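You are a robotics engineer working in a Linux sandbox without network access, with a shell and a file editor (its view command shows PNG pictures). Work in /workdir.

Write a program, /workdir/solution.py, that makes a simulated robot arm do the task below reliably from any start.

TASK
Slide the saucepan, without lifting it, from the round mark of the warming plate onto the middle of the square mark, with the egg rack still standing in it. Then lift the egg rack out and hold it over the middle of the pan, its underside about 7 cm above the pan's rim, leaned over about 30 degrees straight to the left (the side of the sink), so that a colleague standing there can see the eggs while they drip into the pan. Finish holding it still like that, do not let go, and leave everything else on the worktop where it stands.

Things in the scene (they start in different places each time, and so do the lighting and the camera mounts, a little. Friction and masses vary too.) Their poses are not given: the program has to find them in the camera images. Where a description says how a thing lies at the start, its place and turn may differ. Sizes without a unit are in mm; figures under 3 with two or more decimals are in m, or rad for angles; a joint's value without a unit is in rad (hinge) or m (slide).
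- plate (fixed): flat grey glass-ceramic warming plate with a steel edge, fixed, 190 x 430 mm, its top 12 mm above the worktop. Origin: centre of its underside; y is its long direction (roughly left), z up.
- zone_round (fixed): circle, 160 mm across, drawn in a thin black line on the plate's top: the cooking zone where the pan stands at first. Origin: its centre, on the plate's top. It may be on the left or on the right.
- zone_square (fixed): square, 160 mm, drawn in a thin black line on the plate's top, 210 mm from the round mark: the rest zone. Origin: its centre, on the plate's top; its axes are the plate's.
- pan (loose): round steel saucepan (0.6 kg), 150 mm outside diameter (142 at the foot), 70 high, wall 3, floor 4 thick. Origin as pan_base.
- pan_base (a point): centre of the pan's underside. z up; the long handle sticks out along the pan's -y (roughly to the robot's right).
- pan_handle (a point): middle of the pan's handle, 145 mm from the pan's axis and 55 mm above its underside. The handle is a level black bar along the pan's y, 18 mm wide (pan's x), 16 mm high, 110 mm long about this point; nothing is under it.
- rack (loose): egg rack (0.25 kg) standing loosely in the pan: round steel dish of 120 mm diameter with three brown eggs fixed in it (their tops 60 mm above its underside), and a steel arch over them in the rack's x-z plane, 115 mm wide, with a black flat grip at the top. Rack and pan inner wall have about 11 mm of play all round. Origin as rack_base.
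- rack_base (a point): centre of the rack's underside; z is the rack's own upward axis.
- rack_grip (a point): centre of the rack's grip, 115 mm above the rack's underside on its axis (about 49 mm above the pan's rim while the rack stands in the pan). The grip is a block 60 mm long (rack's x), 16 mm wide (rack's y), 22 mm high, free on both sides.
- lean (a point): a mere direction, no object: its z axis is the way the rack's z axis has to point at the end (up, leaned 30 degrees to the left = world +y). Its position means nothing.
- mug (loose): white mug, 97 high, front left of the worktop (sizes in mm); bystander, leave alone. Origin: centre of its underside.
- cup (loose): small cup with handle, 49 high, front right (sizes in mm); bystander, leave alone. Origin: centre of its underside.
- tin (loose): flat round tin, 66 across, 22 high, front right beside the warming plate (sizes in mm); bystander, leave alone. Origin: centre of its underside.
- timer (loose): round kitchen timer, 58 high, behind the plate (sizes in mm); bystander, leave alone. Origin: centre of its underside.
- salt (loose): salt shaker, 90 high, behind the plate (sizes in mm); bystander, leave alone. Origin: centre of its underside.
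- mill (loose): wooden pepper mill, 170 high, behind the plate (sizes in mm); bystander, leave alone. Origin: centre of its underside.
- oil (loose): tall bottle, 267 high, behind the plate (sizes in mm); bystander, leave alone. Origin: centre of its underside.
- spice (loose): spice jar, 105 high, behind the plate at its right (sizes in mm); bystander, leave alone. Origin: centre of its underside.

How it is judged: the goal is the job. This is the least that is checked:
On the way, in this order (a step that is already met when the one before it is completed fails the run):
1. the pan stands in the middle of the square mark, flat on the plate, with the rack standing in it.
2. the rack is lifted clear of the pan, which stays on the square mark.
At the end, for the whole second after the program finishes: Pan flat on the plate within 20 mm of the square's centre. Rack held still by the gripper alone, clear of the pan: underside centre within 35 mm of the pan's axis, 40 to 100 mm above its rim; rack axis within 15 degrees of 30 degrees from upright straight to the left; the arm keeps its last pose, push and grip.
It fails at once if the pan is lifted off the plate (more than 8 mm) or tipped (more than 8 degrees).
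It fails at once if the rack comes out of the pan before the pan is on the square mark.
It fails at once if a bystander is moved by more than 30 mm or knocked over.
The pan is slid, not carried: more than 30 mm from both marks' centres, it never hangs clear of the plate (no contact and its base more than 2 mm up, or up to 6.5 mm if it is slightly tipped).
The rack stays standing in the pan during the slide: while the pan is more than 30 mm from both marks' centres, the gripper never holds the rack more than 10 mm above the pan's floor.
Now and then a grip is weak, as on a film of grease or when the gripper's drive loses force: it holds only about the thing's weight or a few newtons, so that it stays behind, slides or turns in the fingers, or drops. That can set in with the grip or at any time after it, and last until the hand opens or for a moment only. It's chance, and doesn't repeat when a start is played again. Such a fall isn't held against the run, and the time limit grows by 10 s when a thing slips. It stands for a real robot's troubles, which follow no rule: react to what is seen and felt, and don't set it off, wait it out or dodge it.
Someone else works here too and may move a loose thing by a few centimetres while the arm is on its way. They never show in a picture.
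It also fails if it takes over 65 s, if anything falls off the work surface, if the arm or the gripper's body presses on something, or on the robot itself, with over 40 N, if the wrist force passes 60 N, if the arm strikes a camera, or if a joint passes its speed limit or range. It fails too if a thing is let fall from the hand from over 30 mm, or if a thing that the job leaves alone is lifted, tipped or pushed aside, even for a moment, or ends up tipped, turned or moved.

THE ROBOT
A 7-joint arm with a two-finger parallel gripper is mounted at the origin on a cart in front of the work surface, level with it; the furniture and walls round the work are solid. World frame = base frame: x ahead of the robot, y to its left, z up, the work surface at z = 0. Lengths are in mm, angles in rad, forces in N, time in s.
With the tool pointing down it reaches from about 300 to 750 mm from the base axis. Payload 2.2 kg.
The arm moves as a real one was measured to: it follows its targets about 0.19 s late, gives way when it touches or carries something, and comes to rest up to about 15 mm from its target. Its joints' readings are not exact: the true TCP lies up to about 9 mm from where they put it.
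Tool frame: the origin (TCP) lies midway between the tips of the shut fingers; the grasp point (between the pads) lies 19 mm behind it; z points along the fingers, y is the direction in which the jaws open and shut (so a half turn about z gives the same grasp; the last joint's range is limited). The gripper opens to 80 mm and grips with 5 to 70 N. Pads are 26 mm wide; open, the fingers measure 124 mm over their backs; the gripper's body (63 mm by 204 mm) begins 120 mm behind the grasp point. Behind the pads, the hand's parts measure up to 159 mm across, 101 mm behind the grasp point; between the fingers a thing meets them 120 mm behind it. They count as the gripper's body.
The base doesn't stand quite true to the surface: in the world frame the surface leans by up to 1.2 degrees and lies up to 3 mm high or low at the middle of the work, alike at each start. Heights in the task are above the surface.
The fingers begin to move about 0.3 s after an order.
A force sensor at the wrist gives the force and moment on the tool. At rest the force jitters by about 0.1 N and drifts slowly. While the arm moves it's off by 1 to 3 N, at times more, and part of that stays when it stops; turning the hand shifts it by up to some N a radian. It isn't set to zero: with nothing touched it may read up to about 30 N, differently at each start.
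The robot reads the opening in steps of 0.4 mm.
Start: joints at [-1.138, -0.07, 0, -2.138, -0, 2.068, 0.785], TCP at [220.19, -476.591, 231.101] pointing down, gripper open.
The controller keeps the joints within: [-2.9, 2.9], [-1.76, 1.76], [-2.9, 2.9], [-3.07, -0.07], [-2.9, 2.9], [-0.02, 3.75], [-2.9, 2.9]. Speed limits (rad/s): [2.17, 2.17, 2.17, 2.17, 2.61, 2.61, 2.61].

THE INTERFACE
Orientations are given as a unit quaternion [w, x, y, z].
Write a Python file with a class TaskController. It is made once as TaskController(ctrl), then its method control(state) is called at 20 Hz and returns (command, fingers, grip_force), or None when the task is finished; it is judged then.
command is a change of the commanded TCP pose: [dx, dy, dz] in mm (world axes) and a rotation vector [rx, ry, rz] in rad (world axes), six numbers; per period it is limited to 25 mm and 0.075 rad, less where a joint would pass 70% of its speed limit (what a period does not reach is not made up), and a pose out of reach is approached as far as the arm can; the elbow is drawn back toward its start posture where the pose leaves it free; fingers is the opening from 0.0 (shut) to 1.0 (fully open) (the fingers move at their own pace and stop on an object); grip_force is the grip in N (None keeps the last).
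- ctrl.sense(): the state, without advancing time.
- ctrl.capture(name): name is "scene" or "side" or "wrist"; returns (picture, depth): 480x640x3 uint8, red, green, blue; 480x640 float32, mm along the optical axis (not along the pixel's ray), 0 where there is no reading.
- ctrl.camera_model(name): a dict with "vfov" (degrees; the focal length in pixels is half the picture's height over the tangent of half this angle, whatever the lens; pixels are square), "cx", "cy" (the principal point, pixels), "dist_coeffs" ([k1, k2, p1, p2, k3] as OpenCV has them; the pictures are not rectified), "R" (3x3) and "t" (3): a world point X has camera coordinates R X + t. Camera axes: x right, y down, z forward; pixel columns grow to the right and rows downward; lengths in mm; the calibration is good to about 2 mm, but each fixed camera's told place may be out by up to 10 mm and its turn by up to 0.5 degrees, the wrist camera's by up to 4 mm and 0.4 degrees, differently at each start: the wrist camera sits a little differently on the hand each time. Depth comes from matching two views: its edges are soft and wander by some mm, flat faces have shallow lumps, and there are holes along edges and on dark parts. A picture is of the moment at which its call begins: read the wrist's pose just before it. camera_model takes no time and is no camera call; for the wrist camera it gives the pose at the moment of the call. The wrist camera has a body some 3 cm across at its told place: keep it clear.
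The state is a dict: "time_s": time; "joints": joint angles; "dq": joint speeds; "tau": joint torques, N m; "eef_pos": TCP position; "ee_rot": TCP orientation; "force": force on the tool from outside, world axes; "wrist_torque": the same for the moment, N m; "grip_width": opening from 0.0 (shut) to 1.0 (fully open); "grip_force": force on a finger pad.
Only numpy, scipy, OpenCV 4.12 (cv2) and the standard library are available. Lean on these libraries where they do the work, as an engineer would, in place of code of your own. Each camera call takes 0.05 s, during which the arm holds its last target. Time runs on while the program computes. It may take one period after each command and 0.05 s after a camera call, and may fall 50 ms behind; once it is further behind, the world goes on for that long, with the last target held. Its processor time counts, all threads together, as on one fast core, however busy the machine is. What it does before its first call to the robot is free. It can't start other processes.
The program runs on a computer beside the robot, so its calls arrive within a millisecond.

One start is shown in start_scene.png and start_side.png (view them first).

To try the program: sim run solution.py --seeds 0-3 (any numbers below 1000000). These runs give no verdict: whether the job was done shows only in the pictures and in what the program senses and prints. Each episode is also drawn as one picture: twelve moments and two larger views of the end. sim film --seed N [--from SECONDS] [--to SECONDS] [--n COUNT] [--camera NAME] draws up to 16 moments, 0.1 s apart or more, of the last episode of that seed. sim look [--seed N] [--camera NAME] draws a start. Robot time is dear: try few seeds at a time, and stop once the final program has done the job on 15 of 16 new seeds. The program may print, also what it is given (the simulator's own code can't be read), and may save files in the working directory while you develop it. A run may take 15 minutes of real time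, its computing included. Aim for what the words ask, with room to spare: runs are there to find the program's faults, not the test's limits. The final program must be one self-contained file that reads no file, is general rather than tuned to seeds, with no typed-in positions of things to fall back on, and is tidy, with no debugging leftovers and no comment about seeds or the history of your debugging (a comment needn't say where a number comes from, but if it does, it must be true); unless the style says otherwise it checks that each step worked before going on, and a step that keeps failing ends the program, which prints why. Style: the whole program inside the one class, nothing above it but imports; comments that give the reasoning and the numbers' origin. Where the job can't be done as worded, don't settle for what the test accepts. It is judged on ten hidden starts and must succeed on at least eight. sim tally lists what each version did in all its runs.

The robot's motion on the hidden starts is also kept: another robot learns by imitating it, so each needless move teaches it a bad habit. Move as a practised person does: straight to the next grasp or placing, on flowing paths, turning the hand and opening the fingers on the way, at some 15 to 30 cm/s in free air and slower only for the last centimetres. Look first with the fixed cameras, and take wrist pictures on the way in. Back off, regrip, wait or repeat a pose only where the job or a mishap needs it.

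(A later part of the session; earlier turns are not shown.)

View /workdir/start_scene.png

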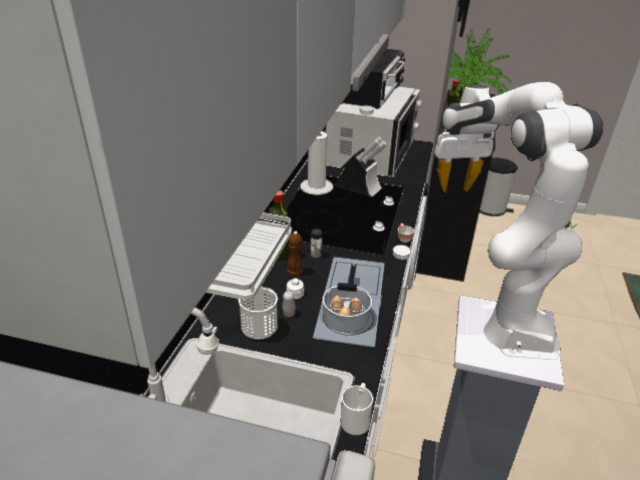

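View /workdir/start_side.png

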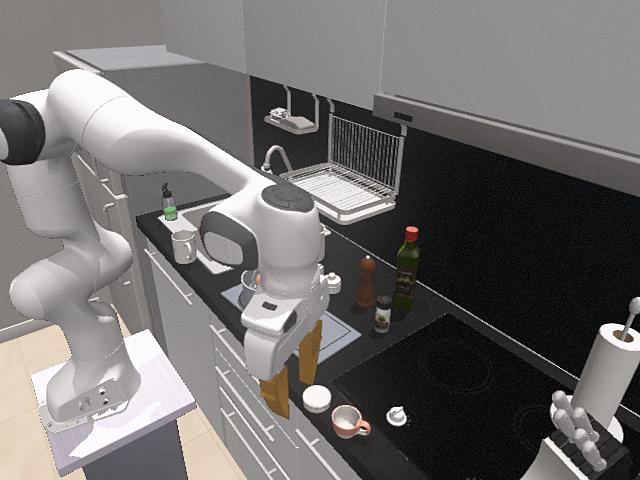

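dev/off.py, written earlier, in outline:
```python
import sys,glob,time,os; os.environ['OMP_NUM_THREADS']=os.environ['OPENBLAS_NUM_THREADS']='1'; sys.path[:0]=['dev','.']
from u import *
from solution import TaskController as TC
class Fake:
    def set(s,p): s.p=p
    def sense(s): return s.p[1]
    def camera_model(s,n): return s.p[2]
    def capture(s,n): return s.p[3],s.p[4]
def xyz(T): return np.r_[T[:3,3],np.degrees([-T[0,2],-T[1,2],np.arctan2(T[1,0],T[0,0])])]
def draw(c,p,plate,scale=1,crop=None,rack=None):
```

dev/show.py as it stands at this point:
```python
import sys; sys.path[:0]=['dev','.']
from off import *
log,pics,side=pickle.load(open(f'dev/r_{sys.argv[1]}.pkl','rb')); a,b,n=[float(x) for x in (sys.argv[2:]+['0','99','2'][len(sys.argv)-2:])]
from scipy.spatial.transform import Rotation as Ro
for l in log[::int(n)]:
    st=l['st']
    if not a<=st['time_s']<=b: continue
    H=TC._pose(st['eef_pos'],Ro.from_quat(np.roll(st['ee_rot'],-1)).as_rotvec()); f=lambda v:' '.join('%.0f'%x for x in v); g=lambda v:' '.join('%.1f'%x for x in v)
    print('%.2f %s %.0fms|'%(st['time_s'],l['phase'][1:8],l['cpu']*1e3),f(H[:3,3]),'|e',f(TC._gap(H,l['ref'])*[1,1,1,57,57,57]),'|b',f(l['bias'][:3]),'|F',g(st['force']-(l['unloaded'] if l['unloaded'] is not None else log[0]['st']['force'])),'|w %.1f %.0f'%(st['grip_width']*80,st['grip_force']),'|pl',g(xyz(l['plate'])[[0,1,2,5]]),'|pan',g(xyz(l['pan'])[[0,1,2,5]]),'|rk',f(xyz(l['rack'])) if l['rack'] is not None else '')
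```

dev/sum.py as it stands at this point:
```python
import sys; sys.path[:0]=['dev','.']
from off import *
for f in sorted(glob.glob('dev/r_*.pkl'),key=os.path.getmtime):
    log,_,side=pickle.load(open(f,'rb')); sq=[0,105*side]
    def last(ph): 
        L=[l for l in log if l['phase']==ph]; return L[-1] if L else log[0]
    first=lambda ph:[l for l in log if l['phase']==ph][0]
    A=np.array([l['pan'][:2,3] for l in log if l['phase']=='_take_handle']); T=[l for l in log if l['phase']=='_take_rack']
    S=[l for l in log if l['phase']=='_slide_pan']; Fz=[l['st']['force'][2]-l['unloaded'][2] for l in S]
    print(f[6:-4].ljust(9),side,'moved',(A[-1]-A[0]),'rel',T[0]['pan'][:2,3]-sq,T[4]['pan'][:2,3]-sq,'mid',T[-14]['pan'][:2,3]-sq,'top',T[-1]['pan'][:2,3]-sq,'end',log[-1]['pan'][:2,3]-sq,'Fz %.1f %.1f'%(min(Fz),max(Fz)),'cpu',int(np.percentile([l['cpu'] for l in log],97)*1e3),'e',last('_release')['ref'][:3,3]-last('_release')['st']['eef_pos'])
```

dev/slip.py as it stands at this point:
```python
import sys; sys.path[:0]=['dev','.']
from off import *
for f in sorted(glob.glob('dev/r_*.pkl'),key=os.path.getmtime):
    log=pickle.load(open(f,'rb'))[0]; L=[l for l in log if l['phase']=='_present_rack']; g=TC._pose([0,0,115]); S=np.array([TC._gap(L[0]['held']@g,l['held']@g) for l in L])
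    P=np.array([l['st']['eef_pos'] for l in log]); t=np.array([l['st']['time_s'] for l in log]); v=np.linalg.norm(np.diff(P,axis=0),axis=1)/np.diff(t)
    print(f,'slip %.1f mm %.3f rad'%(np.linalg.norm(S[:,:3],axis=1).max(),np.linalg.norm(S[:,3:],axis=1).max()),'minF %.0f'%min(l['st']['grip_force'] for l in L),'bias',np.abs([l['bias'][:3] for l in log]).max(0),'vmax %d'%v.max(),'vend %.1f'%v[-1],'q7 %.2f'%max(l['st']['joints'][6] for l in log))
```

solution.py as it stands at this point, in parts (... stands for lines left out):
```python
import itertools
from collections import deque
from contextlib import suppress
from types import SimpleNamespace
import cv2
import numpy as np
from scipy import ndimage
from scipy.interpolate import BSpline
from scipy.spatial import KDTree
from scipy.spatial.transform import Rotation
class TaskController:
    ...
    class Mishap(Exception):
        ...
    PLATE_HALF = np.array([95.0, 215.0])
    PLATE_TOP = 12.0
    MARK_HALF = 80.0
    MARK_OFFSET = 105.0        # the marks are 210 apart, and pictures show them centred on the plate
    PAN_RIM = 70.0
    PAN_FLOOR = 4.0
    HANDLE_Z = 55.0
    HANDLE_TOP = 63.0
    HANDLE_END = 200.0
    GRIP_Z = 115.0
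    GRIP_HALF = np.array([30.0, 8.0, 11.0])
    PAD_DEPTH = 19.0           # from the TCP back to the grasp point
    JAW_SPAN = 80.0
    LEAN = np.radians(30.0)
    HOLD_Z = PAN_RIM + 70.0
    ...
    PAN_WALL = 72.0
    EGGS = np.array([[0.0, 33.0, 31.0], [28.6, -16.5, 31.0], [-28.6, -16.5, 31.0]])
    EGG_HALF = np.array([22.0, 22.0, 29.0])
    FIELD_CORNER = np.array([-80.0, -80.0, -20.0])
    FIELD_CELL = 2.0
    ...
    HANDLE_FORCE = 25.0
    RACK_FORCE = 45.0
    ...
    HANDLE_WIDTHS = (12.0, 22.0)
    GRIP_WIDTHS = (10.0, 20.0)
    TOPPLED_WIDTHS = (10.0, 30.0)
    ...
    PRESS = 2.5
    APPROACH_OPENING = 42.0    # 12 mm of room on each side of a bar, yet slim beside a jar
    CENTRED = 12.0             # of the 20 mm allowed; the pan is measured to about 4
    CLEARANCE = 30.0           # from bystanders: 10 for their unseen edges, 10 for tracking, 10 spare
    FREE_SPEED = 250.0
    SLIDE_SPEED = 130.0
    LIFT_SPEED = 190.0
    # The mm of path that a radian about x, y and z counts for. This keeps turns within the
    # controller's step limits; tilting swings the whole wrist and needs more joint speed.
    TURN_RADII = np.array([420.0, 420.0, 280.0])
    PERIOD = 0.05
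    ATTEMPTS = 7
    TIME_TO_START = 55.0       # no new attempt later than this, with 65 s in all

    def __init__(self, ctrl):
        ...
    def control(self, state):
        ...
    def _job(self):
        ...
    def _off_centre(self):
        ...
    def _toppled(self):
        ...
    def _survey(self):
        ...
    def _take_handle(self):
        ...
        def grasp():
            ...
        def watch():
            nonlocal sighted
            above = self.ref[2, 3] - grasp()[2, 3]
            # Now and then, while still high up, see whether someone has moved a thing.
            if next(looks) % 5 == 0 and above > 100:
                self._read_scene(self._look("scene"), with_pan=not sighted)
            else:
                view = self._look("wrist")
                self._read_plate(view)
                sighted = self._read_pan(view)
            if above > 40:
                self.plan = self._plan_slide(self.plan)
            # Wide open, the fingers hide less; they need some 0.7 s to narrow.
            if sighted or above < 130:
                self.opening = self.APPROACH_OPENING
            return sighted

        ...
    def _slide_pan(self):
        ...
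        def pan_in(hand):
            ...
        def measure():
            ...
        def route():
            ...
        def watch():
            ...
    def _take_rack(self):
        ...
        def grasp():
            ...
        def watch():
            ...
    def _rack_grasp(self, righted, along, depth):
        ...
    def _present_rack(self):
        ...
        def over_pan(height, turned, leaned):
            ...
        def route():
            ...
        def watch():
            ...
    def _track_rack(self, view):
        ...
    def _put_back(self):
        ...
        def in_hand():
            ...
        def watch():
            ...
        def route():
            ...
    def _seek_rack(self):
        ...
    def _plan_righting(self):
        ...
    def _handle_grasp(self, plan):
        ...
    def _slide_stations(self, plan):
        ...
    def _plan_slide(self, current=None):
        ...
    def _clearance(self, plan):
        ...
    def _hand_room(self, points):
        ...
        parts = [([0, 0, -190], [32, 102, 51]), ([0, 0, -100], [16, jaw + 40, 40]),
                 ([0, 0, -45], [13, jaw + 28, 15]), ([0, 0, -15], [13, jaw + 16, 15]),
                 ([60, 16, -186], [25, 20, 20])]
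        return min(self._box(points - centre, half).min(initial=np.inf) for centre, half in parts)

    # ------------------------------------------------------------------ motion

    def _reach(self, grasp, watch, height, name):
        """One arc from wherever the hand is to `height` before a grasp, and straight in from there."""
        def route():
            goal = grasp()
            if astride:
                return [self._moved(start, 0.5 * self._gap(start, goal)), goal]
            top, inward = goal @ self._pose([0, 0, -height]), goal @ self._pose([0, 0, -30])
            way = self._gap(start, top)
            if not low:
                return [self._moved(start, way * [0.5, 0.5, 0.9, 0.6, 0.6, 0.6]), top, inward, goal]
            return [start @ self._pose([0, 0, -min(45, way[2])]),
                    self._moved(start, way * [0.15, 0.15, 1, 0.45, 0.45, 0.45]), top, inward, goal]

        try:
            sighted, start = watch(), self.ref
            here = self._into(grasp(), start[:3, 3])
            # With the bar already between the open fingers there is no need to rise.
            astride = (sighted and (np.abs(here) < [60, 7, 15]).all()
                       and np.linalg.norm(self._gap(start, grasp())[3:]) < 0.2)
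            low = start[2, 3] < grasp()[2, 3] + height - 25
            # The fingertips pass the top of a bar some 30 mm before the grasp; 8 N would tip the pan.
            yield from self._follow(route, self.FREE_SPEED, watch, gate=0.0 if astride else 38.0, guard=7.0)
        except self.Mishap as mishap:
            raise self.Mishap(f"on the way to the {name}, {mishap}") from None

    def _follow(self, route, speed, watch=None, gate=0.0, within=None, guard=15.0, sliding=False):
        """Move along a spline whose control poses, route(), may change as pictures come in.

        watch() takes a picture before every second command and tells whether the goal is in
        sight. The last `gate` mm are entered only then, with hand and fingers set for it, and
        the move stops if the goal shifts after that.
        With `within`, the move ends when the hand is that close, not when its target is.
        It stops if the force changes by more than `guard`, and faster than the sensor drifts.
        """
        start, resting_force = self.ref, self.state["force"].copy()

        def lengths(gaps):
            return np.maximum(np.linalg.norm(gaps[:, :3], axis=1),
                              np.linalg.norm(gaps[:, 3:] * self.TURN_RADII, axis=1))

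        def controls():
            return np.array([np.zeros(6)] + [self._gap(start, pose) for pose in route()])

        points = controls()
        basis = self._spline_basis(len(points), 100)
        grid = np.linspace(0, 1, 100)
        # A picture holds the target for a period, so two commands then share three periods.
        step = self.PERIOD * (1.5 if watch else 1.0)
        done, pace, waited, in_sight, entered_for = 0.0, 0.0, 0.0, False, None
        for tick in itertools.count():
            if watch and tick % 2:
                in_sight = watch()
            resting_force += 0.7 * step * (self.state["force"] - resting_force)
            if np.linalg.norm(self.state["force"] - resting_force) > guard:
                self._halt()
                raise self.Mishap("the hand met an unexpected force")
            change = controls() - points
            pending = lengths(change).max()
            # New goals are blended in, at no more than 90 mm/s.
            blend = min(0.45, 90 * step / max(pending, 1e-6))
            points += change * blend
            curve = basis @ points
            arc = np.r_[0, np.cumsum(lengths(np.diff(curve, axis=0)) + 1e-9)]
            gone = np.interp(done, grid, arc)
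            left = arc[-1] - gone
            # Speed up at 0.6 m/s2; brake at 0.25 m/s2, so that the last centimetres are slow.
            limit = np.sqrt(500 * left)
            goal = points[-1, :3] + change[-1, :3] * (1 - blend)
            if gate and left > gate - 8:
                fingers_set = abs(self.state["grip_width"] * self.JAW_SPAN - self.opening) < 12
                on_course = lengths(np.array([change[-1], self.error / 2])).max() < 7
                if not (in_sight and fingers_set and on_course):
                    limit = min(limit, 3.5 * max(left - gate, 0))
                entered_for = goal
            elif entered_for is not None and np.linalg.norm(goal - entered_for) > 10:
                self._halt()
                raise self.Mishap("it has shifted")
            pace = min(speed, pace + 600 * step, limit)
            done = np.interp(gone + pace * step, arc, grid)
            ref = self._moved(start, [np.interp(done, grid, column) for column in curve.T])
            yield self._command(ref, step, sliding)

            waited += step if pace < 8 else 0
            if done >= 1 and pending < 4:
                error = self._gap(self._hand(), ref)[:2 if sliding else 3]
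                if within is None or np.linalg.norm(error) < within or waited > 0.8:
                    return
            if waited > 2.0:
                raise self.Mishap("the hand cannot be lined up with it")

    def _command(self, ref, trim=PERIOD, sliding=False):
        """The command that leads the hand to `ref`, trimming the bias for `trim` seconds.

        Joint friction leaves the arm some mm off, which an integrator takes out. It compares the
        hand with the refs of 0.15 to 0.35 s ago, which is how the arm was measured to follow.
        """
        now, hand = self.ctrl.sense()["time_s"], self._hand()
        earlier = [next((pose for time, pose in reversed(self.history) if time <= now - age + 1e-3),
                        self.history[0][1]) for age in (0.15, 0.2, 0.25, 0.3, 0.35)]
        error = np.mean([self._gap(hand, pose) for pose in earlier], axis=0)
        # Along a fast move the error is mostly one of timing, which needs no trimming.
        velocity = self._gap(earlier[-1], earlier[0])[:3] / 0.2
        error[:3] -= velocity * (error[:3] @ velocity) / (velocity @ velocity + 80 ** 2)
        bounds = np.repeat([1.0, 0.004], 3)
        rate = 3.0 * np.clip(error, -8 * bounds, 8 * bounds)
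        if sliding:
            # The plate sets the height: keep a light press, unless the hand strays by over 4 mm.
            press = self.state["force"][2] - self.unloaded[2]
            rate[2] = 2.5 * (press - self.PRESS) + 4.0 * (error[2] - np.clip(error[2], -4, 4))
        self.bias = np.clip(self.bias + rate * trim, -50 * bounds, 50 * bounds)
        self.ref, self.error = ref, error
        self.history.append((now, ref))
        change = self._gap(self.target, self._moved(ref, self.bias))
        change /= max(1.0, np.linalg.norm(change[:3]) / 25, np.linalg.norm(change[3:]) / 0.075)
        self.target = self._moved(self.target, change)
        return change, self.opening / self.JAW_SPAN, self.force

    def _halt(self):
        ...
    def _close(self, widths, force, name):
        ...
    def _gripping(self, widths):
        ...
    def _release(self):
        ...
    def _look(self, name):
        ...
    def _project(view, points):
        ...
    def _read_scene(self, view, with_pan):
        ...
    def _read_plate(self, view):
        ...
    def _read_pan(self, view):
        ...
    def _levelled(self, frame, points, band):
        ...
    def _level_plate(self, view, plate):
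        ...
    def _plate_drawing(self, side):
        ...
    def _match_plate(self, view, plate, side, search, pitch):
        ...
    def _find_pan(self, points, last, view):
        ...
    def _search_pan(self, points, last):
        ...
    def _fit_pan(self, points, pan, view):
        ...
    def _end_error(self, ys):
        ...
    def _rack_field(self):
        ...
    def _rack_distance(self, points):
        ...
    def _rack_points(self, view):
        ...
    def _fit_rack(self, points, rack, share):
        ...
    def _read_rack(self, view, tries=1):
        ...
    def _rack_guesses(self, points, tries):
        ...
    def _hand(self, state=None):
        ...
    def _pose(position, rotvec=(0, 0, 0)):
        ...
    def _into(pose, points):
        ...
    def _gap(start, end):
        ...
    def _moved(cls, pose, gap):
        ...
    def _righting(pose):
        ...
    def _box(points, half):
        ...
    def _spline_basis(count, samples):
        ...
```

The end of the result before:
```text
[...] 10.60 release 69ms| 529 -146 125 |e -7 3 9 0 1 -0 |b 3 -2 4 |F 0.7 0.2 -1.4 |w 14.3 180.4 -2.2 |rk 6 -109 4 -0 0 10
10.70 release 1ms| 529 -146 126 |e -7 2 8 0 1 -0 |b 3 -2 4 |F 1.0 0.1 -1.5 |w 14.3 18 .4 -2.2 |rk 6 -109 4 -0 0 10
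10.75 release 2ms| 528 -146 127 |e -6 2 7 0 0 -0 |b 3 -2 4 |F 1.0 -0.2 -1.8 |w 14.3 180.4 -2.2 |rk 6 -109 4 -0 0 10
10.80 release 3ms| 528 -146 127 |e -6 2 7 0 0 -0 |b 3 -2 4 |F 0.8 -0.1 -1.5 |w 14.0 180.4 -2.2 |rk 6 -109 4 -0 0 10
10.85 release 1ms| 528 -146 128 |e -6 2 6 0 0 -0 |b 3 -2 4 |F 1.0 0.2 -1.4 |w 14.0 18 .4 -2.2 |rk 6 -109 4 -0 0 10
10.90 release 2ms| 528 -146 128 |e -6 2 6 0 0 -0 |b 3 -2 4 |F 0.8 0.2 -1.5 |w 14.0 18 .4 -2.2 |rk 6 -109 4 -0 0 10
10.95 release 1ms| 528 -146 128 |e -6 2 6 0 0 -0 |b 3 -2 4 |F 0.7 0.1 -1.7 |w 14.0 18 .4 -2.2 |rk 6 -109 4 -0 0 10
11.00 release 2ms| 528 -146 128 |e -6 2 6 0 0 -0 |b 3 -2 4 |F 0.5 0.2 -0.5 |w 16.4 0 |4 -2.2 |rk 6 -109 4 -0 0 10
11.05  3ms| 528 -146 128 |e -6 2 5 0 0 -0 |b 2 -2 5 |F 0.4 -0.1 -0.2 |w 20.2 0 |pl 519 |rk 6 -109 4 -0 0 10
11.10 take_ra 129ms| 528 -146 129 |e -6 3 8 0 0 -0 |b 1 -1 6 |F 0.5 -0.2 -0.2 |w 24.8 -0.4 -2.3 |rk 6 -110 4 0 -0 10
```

```bash
cd /workdir; cat > dev/spd.py <<'E'
import sys; sys.path[:0]=['dev','.']
from off import *
F=sorted(glob.glob('dev/r_*.pkl')); im=np.full((150*len(F)//2+150,1600,3),255,'u1')
for i,f in enumerate(F):
    log=pickle.load(open(f,'rb'))[0]; P=np.array([l['st']['eef_pos'] for l in log]); t=np.array([l['st']['time_s'] for l in log]); v=np.linalg.norm(np.diff(P,axis=0),axis=1)/np.diff(t)
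    ox,oy=800*(i%2),150*(i//2)+140
    for g in(0,100,200): cv2.line(im,(ox,int(oy-g*.45)),(ox+780,int(oy-g*.45)),(210,)*3)
    cv2.polylines(im,[np.c_[ox+t[1:]*50,oy-v*.45].astype('i4')],False,(200,0,0),1,cv2.LINE_AA); cv2.polylines(im,[np.c_[ox+t*50,oy-P[:,2]*.45].astype('i4')],False,(0,0,220),1,cv2.LINE_AA); cv2.putText(im,f[6:-4],(ox+650,oy-110),0,.5,(0,0,0))
cv2.imwrite('dev/a.png',im)
E
python3 dev/spd.py
```

View /workdir/dev/a.png

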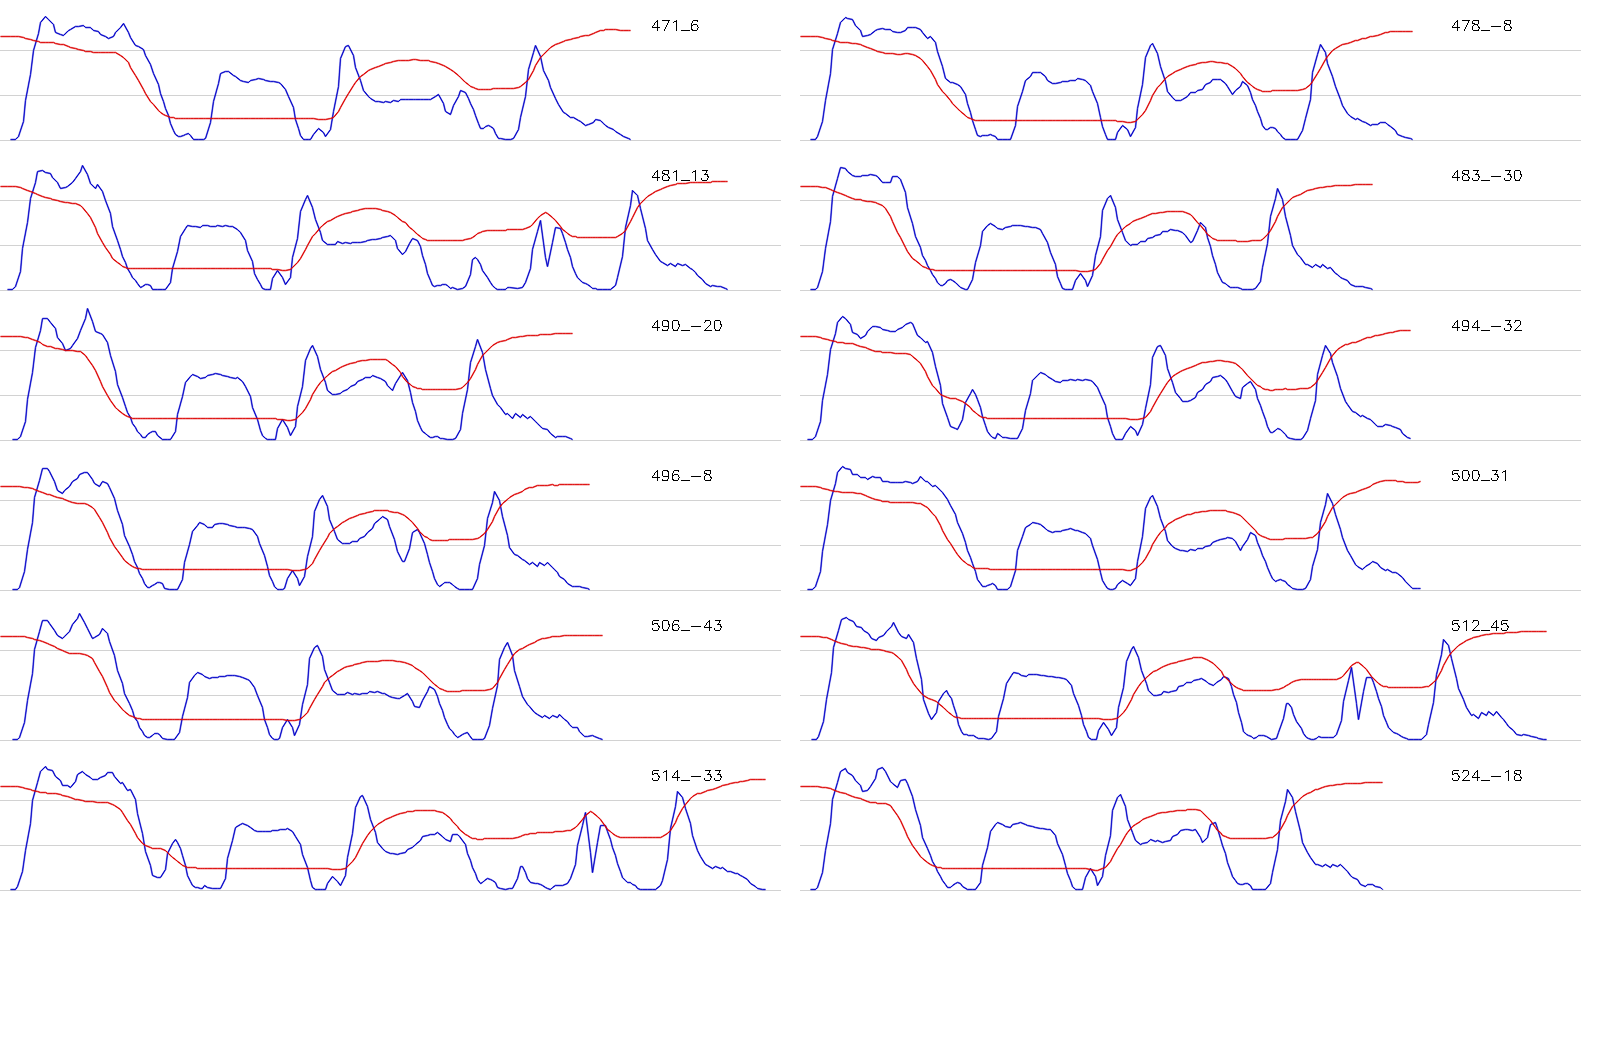

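```bash
cd /workdir; python3 dev/show.py 494_-32 2.2 3.4 1 | cut -c1-160; echo; python3 dev/show.py 514_-33 2.3 3.3 1 | cut -c1-160
```

```text
2.20 take_ha 3ms| 463 -125 189 |e 35 44 -33 -0 1 -2 |b 11 -4 -1 |F -0.3 0.3 0.5 |w 79.9 0 |pl 492.0 -53.8 11.4 -2.9 |pan -3.1 108.6 0.0 5.9 |rk 
2.25 take_ha 58ms| 471 -115 186 |e 31 37 -47 -0 1 -2 |b 11 -4 -1 |F -0.2 1.6 0.6 |w 79.9 0 |pl 492.4 -52.7 12.8 -2.8 |pan 0.2 105.7 -0.1 5.7 |rk 
2.35 take_ha 2ms| 485 -99 177 |e 18 20 -51 -0 1 -1 |b 11 -5 -2 |F -0.3 0.3 1.1 |w 79.9 0 |pl 492.4 -52.7 12.8 -2.8 |pan 0.2 105.7 -0.1 5.7 |rk 
2.40 take_ha 40ms| 491 -92 170 |e 13 13 -54 -1 1 -0 |b 11 -5 -2 |F -0.5 1.1 0.0 |w 79.9 0 |pl 492.7 -51.8 13.4 -2.8 |pan -0.2 105.9 -0.2 6.0 |rk 
2.50 take_ha 2ms| 500 -84 152 |e 5 5 -43 -0 0 0 |b 11 -4 -2 |F 0.4 1.3 0.6 |w 79.9 0 |pl 492.7 -51.8 13.4 -2.8 |pan -0.2 105.9 -0.2 6.0 |rk 
2.55 take_ha 41ms| 502 -82 142 |e 3 3 -38 -0 0 0 |b 11 -4 -2 |F -0.4 0.9 -0.2 |w 79.9 0 |pl 493.3 -50.8 13.7 -2.7 |pan 0.3 105.4 -0.1 6.0 |rk 
2.65 take_ha 3ms| 504 -81 122 |e 1 2 -23 -1 -0 0 |b 10 -3 -2 |F 0.2 0.7 -0.0 |w 77.8 0 |pl 493.3 -50.8 13.7 -2.7 |pan 0.3 105.4 -0.1 6.0 |rk 
2.70 take_ha 40ms| 505 -81 114 |e 0 2 -17 -1 -1 0 |b 10 -3 -2 |F 0.6 -0.1 -0.8 |w 73.9 0 |pl 493.5 -50.1 13.7 -2.6 |pan 0.6 105.1 -0.0 5.9 |rk 
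2.80 take_ha 3ms| 506 -82 102 |e -0 3 -8 -1 -1 0 |b 10 -2 -2 |F -0.4 0.1 -0.4 |w 64.5 0 |pl 493.5 -50.1 13.7 -2.6 |pan 0.6 105.1 -0.0 5.9 |rk 
2.85 take_ha 41ms| 506 -82 98 |e -0 3 -5 -1 -1 0 |b 10 -2 -1 |F -0.4 -0.0 -0.7 |w 59.3 0 |pl 493.5 -49.4 13.7 -2.6 |pan 1.1 104.8 -0.0 5.7 |rk 
2.95 take_ha 3ms| 508 -81 93 |e -2 3 -6 -1 -1 0 |b 9 -1 -0 |F -0.0 0.3 -0.4 |w 49.5 0 |pl 493.5 -49.4 13.7 -2.6 |pan 1.1 104.8 -0.0 5.7 |rk 
3.00 take_ha 48ms| 508 -80 92 |e -2 2 -13 -1 -1 0 |b 8 -1 0 |F 0.2 0.0 -0.6 |w 45.0 0 |pl 493.3 -49.4 13.7 -2.4 |pan 1.7 105.2 -0.1 5.6 |rk 
3.10 take_ha 3ms| 510 -79 91 |e -4 1 -21 -0 -0 0 |b 7 -1 1 |F 0.3 -0.2 0.8 |w 42.2 0 |pl 493.3 -49.4 13.7 -2.4 |pan 1.7 105.2 -0.1 5.6 |rk 
3.15 take_ha 41ms| 511 -78 91 |e -4 0 -28 -0 -0 0 |b 6 -1 0 |F 0.0 0.1 0.8 |w 42.2 0 |pl 493.4 -49.2 13.7 -2.4 |pan 1.6 105.2 -0.0 5.6 |rk 
3.25 take_ha 3ms| 512 -78 86 |e -5 -0 -29 0 0 0 |b 5 -1 0 |F 0.1 0.0 1.0 |w 41.9 0 |pl 493.4 -49.2 13.7 -2.4 |pan 1.6 105.2 -0.0 5.6 |rk 
3.30 take_ha 36ms| 511 -78 82 |e -4 -0 -29 0 0 -0 |b 4 -1 -0 |F 0.1 0.4 0.6 |w 41.9 0 |pl 493.7 -48.5 13.7 -2.5 |pan 1.5 105.0 0.1 5.6 |rk 
3.40 take_ha 2ms| 509 -78 72 |e -2 -0 -21 1 0 -0 |b 3 -1 -1 |F 0.1 0.3 -0.4 |w 41.9 0 |pl 493.7 -48.5 13.7 -2.5 |pan 1.5 105.0 0.1 5.6 |rk 

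2.30 take_ha 43ms| 477 -114 189 |e 35 40 -45 -1 1 -2 |b 12 -5 -1 |F 0.4 -0.6 0.5 |w 79.9 0 |pl 518.3 -39.2 14.3 1.4 |pan 2.9 95.5 -0.3 -2.5 |rk 
2.40 take_ha 4ms| 492 -98 180 |e 21 23 -51 -1 1 -1 |b 11 -5 -2 |F 0.9 -0.5 0.7 |w 79.9 0 |pl 518.3 -39.2 14.3 1.4 |pan 2.9 95.5 -0.3 -2.5 |rk 
2.45 take_ha 60ms| 499 -90 173 |e 16 15 -54 -1 0 -0 |b 11 -5 -2 |F 0.2 0.5 0.4 |w 79.9 0 |pl 518.9 -38.8 14.8 1.4 |pan 2.8 95.8 -0.3 -2.3 |rk 
2.55 take_ha 5ms| 509 -81 155 |e 7 5 -44 -0 0 0 |b 11 -4 -2 |F -0.2 0.7 0.9 |w 79.9 0 |pl 518.9 -38.8 14.8 1.4 |pan 2.8 95.8 -0.3 -2.3 |rk 
2.60 take_ha 61ms| 511 -79 145 |e 5 3 -39 -0 0 0 |b 11 -4 -2 |F 0.5 0.4 0.5 |w 79.9 0 |pl 519.7 -37.9 15.0 1.4 |pan 2.8 95.8 -0.3 -2.3 |rk 
2.70 take_ha 4ms| 515 -77 125 |e 2 2 -24 -1 -0 0 |b 11 -3 -2 |F 0.6 -0.8 -0.7 |w 77.8 0 |pl 519.7 -37.9 15.0 1.4 |pan 2.8 95.8 -0.3 -2.3 |rk 
2.75 take_ha 46ms| 515 -77 117 |e 2 2 -18 -1 -1 0 |b 11 -3 -2 |F 0.5 -0.7 -0.1 |w 73.9 0 |pl 519.9 -37.0 14.9 1.5 |pan 3.3 95.3 -0.3 -2.4 |rk 
2.85 take_ha 3ms| 516 -78 104 |e 1 3 -8 -1 -1 0 |b 11 -2 -2 |F 0.2 -0.8 -0.1 |w 64.5 0 |pl 519.9 -37.0 14.9 1.5 |pan 3.3 95.3 -0.3 -2.4 |rk 
2.90 take_ha 40ms| 517 -78 100 |e 1 3 -6 -1 -1 0 |b 11 -2 -1 |F -0.1 -0.8 -0.9 |w 59.3 0 |pl 519.8 -36.6 14.8 1.6 |pan 3.6 95.5 -0.3 -2.5 |rk 
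3.00 take_ha 3ms| 518 -78 95 |e -1 3 -6 -1 -1 0 |b 10 -1 -0 |F 0.2 -0.9 -0.4 |w 49.5 0 |pl 519.8 -36.6 14.8 1.6 |pan 3.6 95.5 -0.3 -2.5 |rk 
3.05 take_ha 38ms| 519 -77 93 |e -1 2 -13 -1 -1 0 |b 10 -1 0 |F -0.1 -0.6 -0.4 |w 45.0 0 |pl 519.7 -36.3 14.8 1.7 |pan 4.1 95.5 -0.2 -2.6 |rk 
3.15 take_ha 2ms| 521 -76 92 |e -3 1 -21 -0 -0 0 |b 9 -1 1 |F -0.3 -0.6 0.1 |w 42.2 0 |pl 519.7 -36.3 14.8 1.7 |pan 4.1 95.5 -0.2 -2.6 |rk 
3.20 take_ha 40ms| 522 -75 92 |e -4 0 -28 -0 -0 0 |b 8 -1 1 |F -0.2 -0.3 0.8 |w 42.2 0 |pl 519.7 -36.3 14.8 1.7 |pan 3.9 95.5 -0.3 -2.6 |rk 
3.30 take_ha 4ms| 524 -75 87 |e -6 -0 -29 0 0 0 |b 6 -1 0 |F -0.1 -0.5 0.8 |w 41.9 0 |pl 519.7 -36.3 14.8 1.7 |pan 3.9 95.5 -0.3 -2.6 |rk
```

```bash
cd /workdir; python3 - <<'E'
exec(open('dev/ed.py').read())
rep("""            # Wide open, the fingers hide less; they need some 0.7 s to narrow.
            if sighted or above < 130:
""","""            # Wide open, the fingers hide less of the plate; they need some 0.7 s to narrow.
            if np.linalg.norm(self._gap(self.ref, grasp())[:3]) < 260:
""")
between("    # The mm of path that a radian","    PERIOD =","""    # Most turn per command about x, y and z. The controller allows 0.075, but a tilt swings the
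    # whole wrist, and the joints' speed limits would cut it short.
    TURN_STEPS = np.array([0.042, 0.042, 0.066])
""")
between("    def _reach","    def _command",'''    def _reach(self, grasp, watch, height, name):
        """One arc from wherever the hand is to `height` before a grasp, and straight in from there."""
        def route():
            goal = grasp()
            if lined_up:
                return [self._moved(start, 0.5 * self._gap(start, goal)), goal]
            top, inward = goal @ self._pose([0, 0, -height]), goal @ self._pose([0, 0, -30])
            way = self._gap(start, top)
            if not low:
                return [self._moved(start, way * [0.5, 0.5, 0.9, 0.6, 0.6, 0.6]), top, inward, goal]
            return [start @ self._pose([0, 0, -min(45, way[2])]),
                    self._moved(start, way * [0.15, 0.15, 1, 0.45, 0.45, 0.45]), top, inward, goal]

        try:
            sighted, start = watch(), self.ref
            along, aside, deeper = self._into(grasp(), start[:3, 3])
            # With the bar already between or right before the open fingers there is no need to rise.
            lined_up = (sighted and abs(along) < 60 and abs(aside) < 7 and -70 < deeper < 15
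                        and np.linalg.norm(self._gap(start, grasp())[3:]) < 0.2)
            low = not lined_up and start[2, 3] < grasp()[2, 3] + height - 25
            # The fingertips pass the top of a bar some 30 mm before the grasp; 8 N would tip the pan.
            # While the hand rises there is nothing new to see, and it turns faster without pictures.
            yield from self._follow(route, self.FREE_SPEED, watch, blind=0.4 * low, gate=38.0, guard=7.0)
        except self.Mishap as mishap:
            raise self.Mishap(f"on the way to the {name}, {mishap}") from None

    def _follow(self, route, speed, watch=None, blind=0.0, gate=0.0, within=None, guard=15.0, sliding=False):
        """Move along a spline whose control poses, route(), may change as pictures come in.

        After the first share `blind` of the way, watch() takes a picture before every second
        command and tells whether the goal is in sight. The last `gate` mm are entered only then,
        with hand and fingers set for it, and the move stops if the goal shifts after that.
        With `within`, the move ends when the hand is that close, not when its target is.
        It stops if the force changes by more than `guard`, and faster than the sensor drifts.
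        """
        start, resting_force = self.ref, self.state["force"].copy()

        def controls():
            return np.array([np.zeros(6)] + [self._gap(start, pose) for pose in route()])

        def lengths(gaps):
            """In mm; a turn counts as the distance covered at full speed in the time it takes."""
            return np.maximum(np.linalg.norm(gaps[:, :3], axis=1),
                              np.linalg.norm(gaps[:, 3:] / self.TURN_STEPS, axis=1) * speed * step)

        points = controls()
        basis, grid = self._spline_basis(len(points), 100), np.linspace(0, 1, 100)
        done, pace, waited, in_sight, entered_for = 0.0, 0.0, 0.0, False, None
        for tick in itertools.count():
            # A picture holds the target for a period, so two commands then share three periods.
            looking = watch is not None and done >= blind
            step = self.PERIOD * (1.5 if looking else 1.0)
            if looking and tick % 2:
                in_sight = watch()
            resting_force += 0.7 * step * (self.state["force"] - resting_force)
            if np.linalg.norm(self.state["force"] - resting_force) > guard:
                self._halt()
                raise self.Mishap("the hand met an unexpected force")

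            # New goals are blended in, at no more than 90 mm/s.
            wanted = controls()
            pending = lengths(wanted - points)
            points += (wanted - points) * min(0.45, 90 * step / max(pending.max(), 1e-6))
            curve = basis @ points
            arc = np.r_[0, np.cumsum(lengths(np.diff(curve, axis=0)) + 1e-9)]
            gone = np.interp(done, grid, arc)
            left = arc[-1] - gone

            # Speed up at 0.6 m/s2; brake at 0.25 m/s2, so that the last centimetres are slow.
            pace = min(speed, pace + 600 * step, np.sqrt(500 * left))
            if gate and left > gate - 8:
                fingers_set = abs(self.state["grip_width"] * self.JAW_SPAN - self.opening) < 12
                on_course = pending[-1] < 7 and lengths(self.error[None])[0] < 14
                if not (in_sight and fingers_set and on_course):
                    pace = min(pace, 3.5 * max(left - gate, 0))
                entered_for = wanted[-1, :3]
            elif entered_for is not None and np.linalg.norm(wanted[-1, :3] - entered_for) > 10:
                self._halt()
                raise self.Mishap("it has shifted")
            done = np.interp(gone + pace * step, arc, grid)
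            ref = self._moved(start, [np.interp(done, grid, column) for column in curve.T])
            yield self._command(ref, step, sliding)

            waited += step if pace < 8 else 0
            if done >= 1 and pending.max() < 4:
                error = self._gap(self._hand(), ref)[:2 if sliding else 3]
                if within is None or np.linalg.norm(error) < within or waited > 0.8:
                    return
            if waited > 2.0:
                raise self.Mishap("the hand cannot be lined up with its goal")

''')
save()
E
sed -n '/def _put_back/,/def _handle_grasp/p;/def _command/,/def _levelled/p' solution.py; awk 'length>120' solution.py; rm -f dev/r_* dev/q_*; cat solution.py dev/tail.py > dev/logged.py; sim run dev/logged.py --seeds 105,109,111,34,7,15 | grep -v drawn | grep -v printed; python3 dev/sum.py; python3 dev/slip.py; python3 dev/spd.py
```

View /workdir/dev/a.png

```text
    def _put_back(self):
        """Stand the rack in the pan, if it is still in the hand, and only then let go of it."""
        def in_hand():
            if self.state["grip_width"] * self.JAW_SPAN < self.GRIP_HALF[1]:
                return False
            view = self._look("wrist")
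            self._read_plate(view)
            if not self._track_rack(view) and self._read_rack(view):
                self.held = np.linalg.inv(view.hand) @ self.plate @ self.rack
            return np.linalg.norm((self.held @ [0, 0, self.GRIP_Z, 1])[:3] + [0, 0, self.PAD_DEPTH]) < 45

        def watch():
            if not in_hand():
                self._halt()
                raise self.Mishap("the rack has left the fingers")
            return True

        def route():
            return [self.plate @ self._moved(rack, [*(self.pan[:2, 3] - rack[:2, 3]), z - rack[2, 3], *(share * turn)])
                    @ np.linalg.inv(self.held) for z, share in stations]

        if self.rack[2, 3] < 30:
            # It has hardly left the floor: see first whether it comes along as the arm runs out.
            for _ in range(6):
                yield self._command(self.ref)
        for _ in range(3):
            if not in_hand():
                break
            rack = np.linalg.inv(self.plate) @ self.ref @ self.held
            turn = self._righting(rack)
            if self.rack[2, 3] < self.PAN_FLOOR + 10 and not self._toppled():
                break
            # On the pan's axis the dish can turn freely, if high enough for its edge to clear the floor.
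            lowest = self.PAN_FLOOR + 68 * np.sin(min(np.linalg.norm(turn), np.pi / 2))
            upright = np.clip(rack[2, 3], lowest, self.PAN_RIM + 15)
            stations = [(max(upright, rack[2, 3] + share * (upright - rack[2, 3])), share) for share in (0.25, 0.55, 0.85)]
            stations += [(0.6 * upright, 1.0), (self.PAN_FLOOR + 1, 1.0)]
            with suppress(self.Mishap):
                yield from self._follow(route, self.LIFT_SPEED, watch, within=6.0, guard=9.0)
        yield from self._release()

    def _seek_rack(self):
        """See how rack and pan now stand, from higher up if they do not show from here."""
        # Seen from these two places over the pan, no part of it is behind the fingers in both.
        for place in (None, (-45, 40), (-45, -40)):
            if place:
                base = (self.plate @ [*(self.pan[:2, 3] + place), 175, 1])[:3]
                route = [self.ref @ self._pose([0, 0, -40 * (self.ref[2, 3] < base[2] - 20)]),
                         self._pose(base, [np.pi, 0, 0])]
                yield from self._follow(lambda: route, self.FREE_SPEED, within=15.0)
            view = self._look("wrist")
            self._read_plate(view)
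            self._read_pan(view)
            if self._read_rack(view, tries=3):
                return
        raise self.Mishap("the rack is not to be seen in the pan")

    def _plan_righting(self):
        """A grasp on a toppled rack. The hand takes about half the tilt before, half after righting it."""
        for righted in (0.5, 0.65, 0.35):
            # Keep the lower finger off the pan's handle, which the grip may be lying over.
            along = max((0.0, 16.0, -16.0), key=lambda along: min(
                30, abs(self._into(self.pan, (self.rack @ [along, 0, self.GRIP_Z, 1])[:3])[0])))
            hand = self._rack_grasp(righted, along, 11.0)
            after = self._pose([*self.pan[:2, 3], self.PAN_FLOOR], self._righting(self.rack))
            after[:3, :3] = after[:3, :3] @ self.rack[:3, :3]
            if min(self._hand_room(self._into(pose, self.obstacles))
                   for pose in (hand, after @ np.linalg.inv(self.rack) @ hand)) > 15:
                return righted, along, 11.0
        raise self.Mishap("the toppled rack cannot be reached without touching something else")

    # ------------------------------------------------------------------ keeping clear of bystanders

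    def _handle_grasp(self, plan):
    def _command(self, ref, trim=PERIOD, sliding=False):
        """The command that leads the hand to `ref`, trimming the bias for `trim` seconds.

        Joint friction leaves the arm some mm off, which an integrator takes out. It compares the
        hand with the refs of 0.15 to 0.35 s ago, which is how the arm was measured to follow.
        """
        now, hand = self.ctrl.sense()["time_s"], self._hand()
        earlier = [next((pose for time, pose in reversed(self.history) if time <= now - age + 1e-3),
                        self.history[0][1]) for age in (0.15, 0.2, 0.25, 0.3, 0.35)]
        error = np.mean([self._gap(hand, pose) for pose in earlier], axis=0)
        # Along a fast move the error is mostly one of timing, which needs no trimming.
        velocity = self._gap(earlier[-1], earlier[0])[:3] / 0.2
        error[:3] -= velocity * (error[:3] @ velocity) / (velocity @ velocity + 80 ** 2)
        bounds = np.repeat([1.0, 0.004], 3)
        rate = 3.0 * np.clip(error, -8 * bounds, 8 * bounds)
        if sliding:
            # The plate sets the height: keep a light press, unless the hand strays by over 4 mm.
            press = self.state["force"][2] - self.unloaded[2]
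            rate[2] = 2.5 * (press - self.PRESS) + 4.0 * (error[2] - np.clip(error[2], -4, 4))
        self.bias = np.clip(self.bias + rate * trim, -50 * bounds, 50 * bounds)
        self.ref, self.error = ref, error
        self.history.append((now, ref))
        change = self._gap(self.target, self._moved(ref, self.bias))
        change /= max(1.0, np.linalg.norm(change[:3]) / 25, np.linalg.norm(change[3:]) / 0.075)
        self.target = self._moved(self.target, change)
        return change, self.opening / self.JAW_SPAN, self.force

    def _halt(self):
        """Stop where the hand is now, not where its target has run ahead to."""
        self.ref = self._hand()
        self.history = deque([(-np.inf, self.ref)], maxlen=12)

    def _close(self, widths, force, name):
        """Close the fingers, while the arm settles, and check that they hold a bar."""
        self.opening, self.force = 0.0, force
        firm = 0
        for tick in range(24):
            # They meet the bar some 0.5 s after the order; up to then the hand hangs free.
            yield self._command(self.ref, self.PERIOD if tick < 8 else 0)
            if tick == 7:
                self.unloaded = self.state["force"].copy()
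            firm = firm + 1 if self._gripping(widths) else 0
            if tick > 7 and firm > 1:
                return
        yield from self._release()
        raise self.Mishap(f"the fingers did not get hold of the {name}")

    def _gripping(self, widths):
        width = self.state["grip_width"] * self.JAW_SPAN
        return widths[0] < width < widths[1] and self.state["grip_force"] > 0.4 * self.force

    def _release(self):
        """Open the fingers and wait until they have begun to part."""
        self.opening = self.APPROACH_OPENING
        parted = max(self.state["grip_width"] * self.JAW_SPAN + 5, self.GRIP_WIDTHS[1])
        for _ in range(20):
            yield self._command(self.ref, trim=0)
            if self.state["grip_width"] * self.JAW_SPAN > parted:
                return

    # ------------------------------------------------------------------ seeing

    def _look(self, name):
        """Take a picture; returns it with its camera and its depth as world points."""
        state = self.ctrl.sense()
        hand, model = self._hand(state), self.ctrl.camera_model(name)
        picture, depth = self.ctrl.capture(name)
        focal = depth.shape[0] / 2 / np.tan(np.radians(model["vfov"]) / 2)
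        matrix = np.array([[focal, 0, model["cx"]], [0, focal, model["cy"]], [0, 0, 1]])
        # Either way the points lie 2 to 4 mm apart on the pan.
        stride, soft = (3, 10) if name == "wrist" else (1, 40)
        if name not in self.rays:
            rows, cols = np.mgrid[:depth.shape[0]:stride, :depth.shape[1]:stride]
            pixels = np.stack([cols, rows], axis=-1).reshape(-1, 1, 2).astype(np.float32)
            flat = cv2.undistortPoints(pixels, matrix, np.asarray(model["dist_coeffs"]))[:, 0]
            self.rays[name] = np.c_[flat, np.ones(len(flat))]
        # Points on depth edges hang in the air between near and far.
        kernel = np.ones((3, 3), np.uint8)
        spread = cv2.dilate(depth, kernel) - cv2.erode(np.where(depth > 0, depth, np.float32(1e6)), kernel)
        distance = depth[::stride, ::stride].ravel()
        good = (distance > 0) & (distance < 2200) & (spread[::stride, ::stride].ravel() < soft)
        points = (self.rays[name][good] * distance[good, None] - model["t"]) @ model["R"]
        # Leave out the robot's own fingers and hand; the scene camera needs room for its error.
        x, y, z = np.abs(self._into(hand, points) - [0, 0, -150]).T
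        jaw = state["grip_width"] * self.JAW_SPAN / 2
        if name == "wrist":
            own = (z < 154) & (x < 17) & (y > jaw - 2.5) & (y < jaw + 48)
        else:
            own = (z < 180) & (x < 45) & (y < jaw + 65) | (z < 40) & (x < 110) & (y < 130)
        grey = cv2.cvtColor(picture, cv2.COLOR_RGB2GRAY).astype(np.float32)
        return SimpleNamespace(name=name, hand=hand, model=model, matrix=matrix, depth=depth,
                               grey=grey, points=points[~own])

    @staticmethod
    def _project(view, points):
        """Pixel columns, rows and depths of world points."""
        seen = points @ view.model["R"].T + view.model["t"]
        depth = np.maximum(seen[..., 2], 1.0)
        flat = np.clip(seen[..., :2] / depth[..., None], -2, 2)
        flat *= 1 + view.model["dist_coeffs"][0] * (flat ** 2).sum(axis=-1, keepdims=True)
        pixels = (flat * view.matrix[0, 0] + view.matrix[:2, 2]).astype(np.float32)
        return pixels[..., 0], pixels[..., 1], depth

    def _read_scene(self, view, with_pan):
        """Update the bystanders from a scene picture, and if asked the pan."""
        points = self._into(self.scene_plate, view.points)
        points = points[(np.abs(points[:, 0]) < 260) & (np.abs(points[:, 1]) < 450)
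                        & (points[:, 2] > 18) & (points[:, 2] < 270)]
        pan = self._find_pan(points, self.pan, view)
        if pan is None:
            return
        if with_pan:
            self.pan = pan
        local = self._into(pan, points)
        own = np.hypot(local[:, 0], local[:, 1]) < self.PAN_WALL + 22
        # Seen end-on, the pan's far edges smear some cm away from the camera.
        own |= (np.abs(local[:, 0]) < 24) & (local[:, 1] < 0) & (local[:, 1] > -250) & (local[:, 2] < 85)
        own |= (np.hypot(local[:, 0], local[:, 1] + 30) < self.PAN_WALL + 22) & (local[:, 2] < 85)
        # Keep the 12 mm cells that hold several points, each as the mean of its points.
        points = points[~own]
        cells = np.ravel_multi_index(((points + [260, 450, 0]) // 12).astype(int).T, (44, 76, 23))
        _, index, count = np.unique(cells, return_inverse=True, return_counts=True)
        solid = (np.column_stack([np.bincount(index, column) for column in points.T]) / count[:, None])[count > 3]
        solid = solid[np.abs(solid[:, 0]) < 200]
        # Only near sides are seen; the things are some 50 mm deep.
        away = solid - self._into(self.scene_plate, -view.model["R"].T @ view.model["t"])
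        away[:, 2] = 0
        self.obstacles = np.vstack([solid, solid + 35 * away / np.linalg.norm(away, axis=1, keepdims=True)])

    def _read_plate(self, view):
        """Update the plate from a wrist picture, if enough of it shows."""
        plate = self._level_plate(view, self.plate)
        plate, score = self._match_plate(view, plate, self.side, self.plate_search, 2.0)
        if score > 12:
            self.plate = plate
        if score > 35:
            self.plate_search = 12

    def _read_pan(self, view):
        """Update the pan from a wrist picture; tells whether it was seen."""
        pan = self._find_pan(self._into(self.plate, view.points), self.pan, view)
        if pan is not None:
            self.pan = pan
        return pan is not None

    def _levelled(self, frame, points, band):
            stations = [(max(upright, rack[2, 3] + share * (upright - rack[2, 3])), share) for share in (0.25, 0.55, 0.85)]
seed 105: ran (12.65 s)
  peaks (forces smoothed over 0.04 s; joint_speed as a share of its limit): {'wrist_N': 5.26, 'joint_speed': 0.48}
    Done: the pan is on the square mark and the rack is held leaned over it.
    512_45 take_handle@0.0 close@2.6 slide_pan@3.3 release@5.3 take_rack@5.8 close@8.2 present_rack@8.9
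    side 1 plan 155.0 0 False 0 100
    pan off [-2.3  7.4] rack [  9.3   5.2 132.5] axis [-0.3 28.2]
seed 109: ran (13.07 s, 0.07 s of it while the program computed)
  peaks (forces smoothed over 0.04 s; joint_speed as a share of its limit): {'wrist_N': 4.81, 'joint_speed': 0.46}
    Done: the pan is on the square mark and the rack is held leaned over it.
    494_-32 take_handle@0.0 close@3.2 slide_pan@3.8 release@5.8 take_rack@6.2 close@8.6 present_rack@9.3
    side -1 plan 135.0 0 False 0 49
    pan off [1.6 2.5] rack [ -3.8  -3.3 145.3] axis [-0.1 30.3]
seed 111: ran (13.07 s, 0.07 s of it while the program computed)
  peaks (forces smoothed over 0.04 s; joint_speed as a share of its limit): {'wrist_N': 4.75, 'joint_speed': 0.46}
    Done: the pan is on the square mark and the rack is held leaned over it.
    514_-33 take_handle@0.0 close@3.2 slide_pan@3.8 release@5.7 take_rack@6.1 close@8.8 present_rack@9.5
    side -1 plan 135.0 0 False 0 42
    pan off [3.5 2.3] rack [ -4.1  -2.5 143.2] axis [-0.5 30.3]
seed 34: ran (16.31 s, 0.11 s of it while the program computed)
  peaks (forces smoothed over 0.04 s; joint_speed as a share of its limit): {'wrist_N': 4.66, 'joint_speed': 0.46}
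    11.3 s: the grip on the rack is lost
    Done: the pan is on the square mark and the rack is held leaned over it.
    533_62 take_handle@0.0 close@3.7 slide_pan@4.3 release@6.8 take_rack@7.2 close@9.6 present_rack@10.3 put_back@10.5 release@10.9 take_rack@11.4 close@11.8 present_rack@12.5
    side -1 plan 135.0 -20 False 0 39
    pan off [-2.   2.8] rack [  3.8  -0.5 138.4] axis [ 0.4 30. ]
seed 7: ran (12.6 s)
  peaks (forces smoothed over 0.04 s; joint_speed as a share of its limit): {'wrist_N': 4.36, 'joint_speed': 0.47}
    Done: the pan is on the square mark and the rack is held leaned over it.
    483_57 take_handle@0.0 close@2.5 slide_pan@3.2 release@5.2 take_rack@5.7 close@8.2 present_rack@8.8
    side 1 plan 155.0 0 False 0 46
    pan off [0.8 7.9] rack [  8.3   2.  136.7] axis [ 0.3 30.4]
seed 15: ran (12.95 s, 0.15 s of it while the program computed)
  peaks (forces smoothed over 0.04 s; joint_speed as a share of its limit): {'wrist_N': 4.73, 'joint_speed': 0.51}
    Done: the pan is on the square mark and the rack is held leaned over it.
    551_0 take_handle@0.0 close@3.0 slide_pan@3.6 release@5.5 take_rack@5.9 close@8.3 present_rack@9.1
    side 1 plan 115.0 0 False 7 36
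    pan off [ 0.9 10.6] rack [  8.8  -4.4 138.1] axis [ 0.1 30.6]
6 run
494_-32   -1 moved [ 6.2 -3.5] rel [ 3.1 -0.5] [ 3.1 -0.5] mid [ 0.4 -1.4] top [ 0.8 -1. ] end [1.6 2.5] Fz -0.8 2.5 cpu 73 e [-2.2  1.4  2.6]
514_-33   -1 moved [ 4.8 -4.6] rel [ 2.6 -1.7] [ 2.6 -1.7] mid [ 2.4 -1.2] top [ 2.7 -0.1] end [3.5 2.3] Fz -1.4 2.9 cpu 76 e [-2.2  1.5  2.6]
533_62    -1 moved [ 2.8 -2.1] rel [-0.2 -1. ] [-0.2 -1. ] mid [-3.  -0.7] top [-2.8 -0.3] end [-2.   2.8] Fz -0.8 3.0 cpu 75 e [-3.3  0.9  3.6]
483_57    1 moved [ 0.2 -1.7] rel [1.6 3. ] [1.6 3. ] mid [-0.5  3.7] top [-0.1  5.3] end [0.8 7.9] Fz -0.9 3.4 cpu 72 e [ 0.6 -1.4 -1.4]
512_45    1 moved [9.3 0.8] rel [-3.5  2.3] [-3.5  2.3] mid [-3.1  2.9] top [-2.8  5.7] end [-2.3  7.4] Fz -1.0 3.9 cpu 65 e [ 0.6 -1.1 -2.4]
551_0     1 moved [ 1.8 -3.1] rel [-0.9  3.3] [-0.9  3.3] mid [0.8 4.2] top [0.8 6.9] end [ 0.9 10.6] Fz 0.6 3.6 cpu 73 e [ 0.9 -3.7 -0.6]
dev/r_494_-32.pkl slip 0.5 mm 0.007 rad minF 45 bias [11.1  8.8 16.4] vmax 274 vend 2.6 q7 2.27
dev/r_514_-33.pkl slip 0.4 mm 0.008 rad minF 45 bias [11.7 12.2 16.2] vmax 275 vend 1.9 q7 2.36
dev/r_533_62.pkl slip 6.3 mm 0.031 rad minF 7 bias [11.5  7.2 12.8] vmax 275 vend 1.0 q7 2.42
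dev/r_483_57.pkl slip 0.6 mm 0.004 rad minF 45 bias [10.8  9.2  8.3] vmax 272 vend 2.4 q7 2.49
dev/r_512_45.pkl slip 1.0 mm 0.006 rad minF 45 bias [11.1  9.7  8.1] vmax 273 vend 1.4 q7 2.52
dev/r_551_0.pkl slip 0.8 mm 0.010 rad minF 45 bias [10.9 10.4  8.8] vmax 276 vend 2.9 q7 2.24
```

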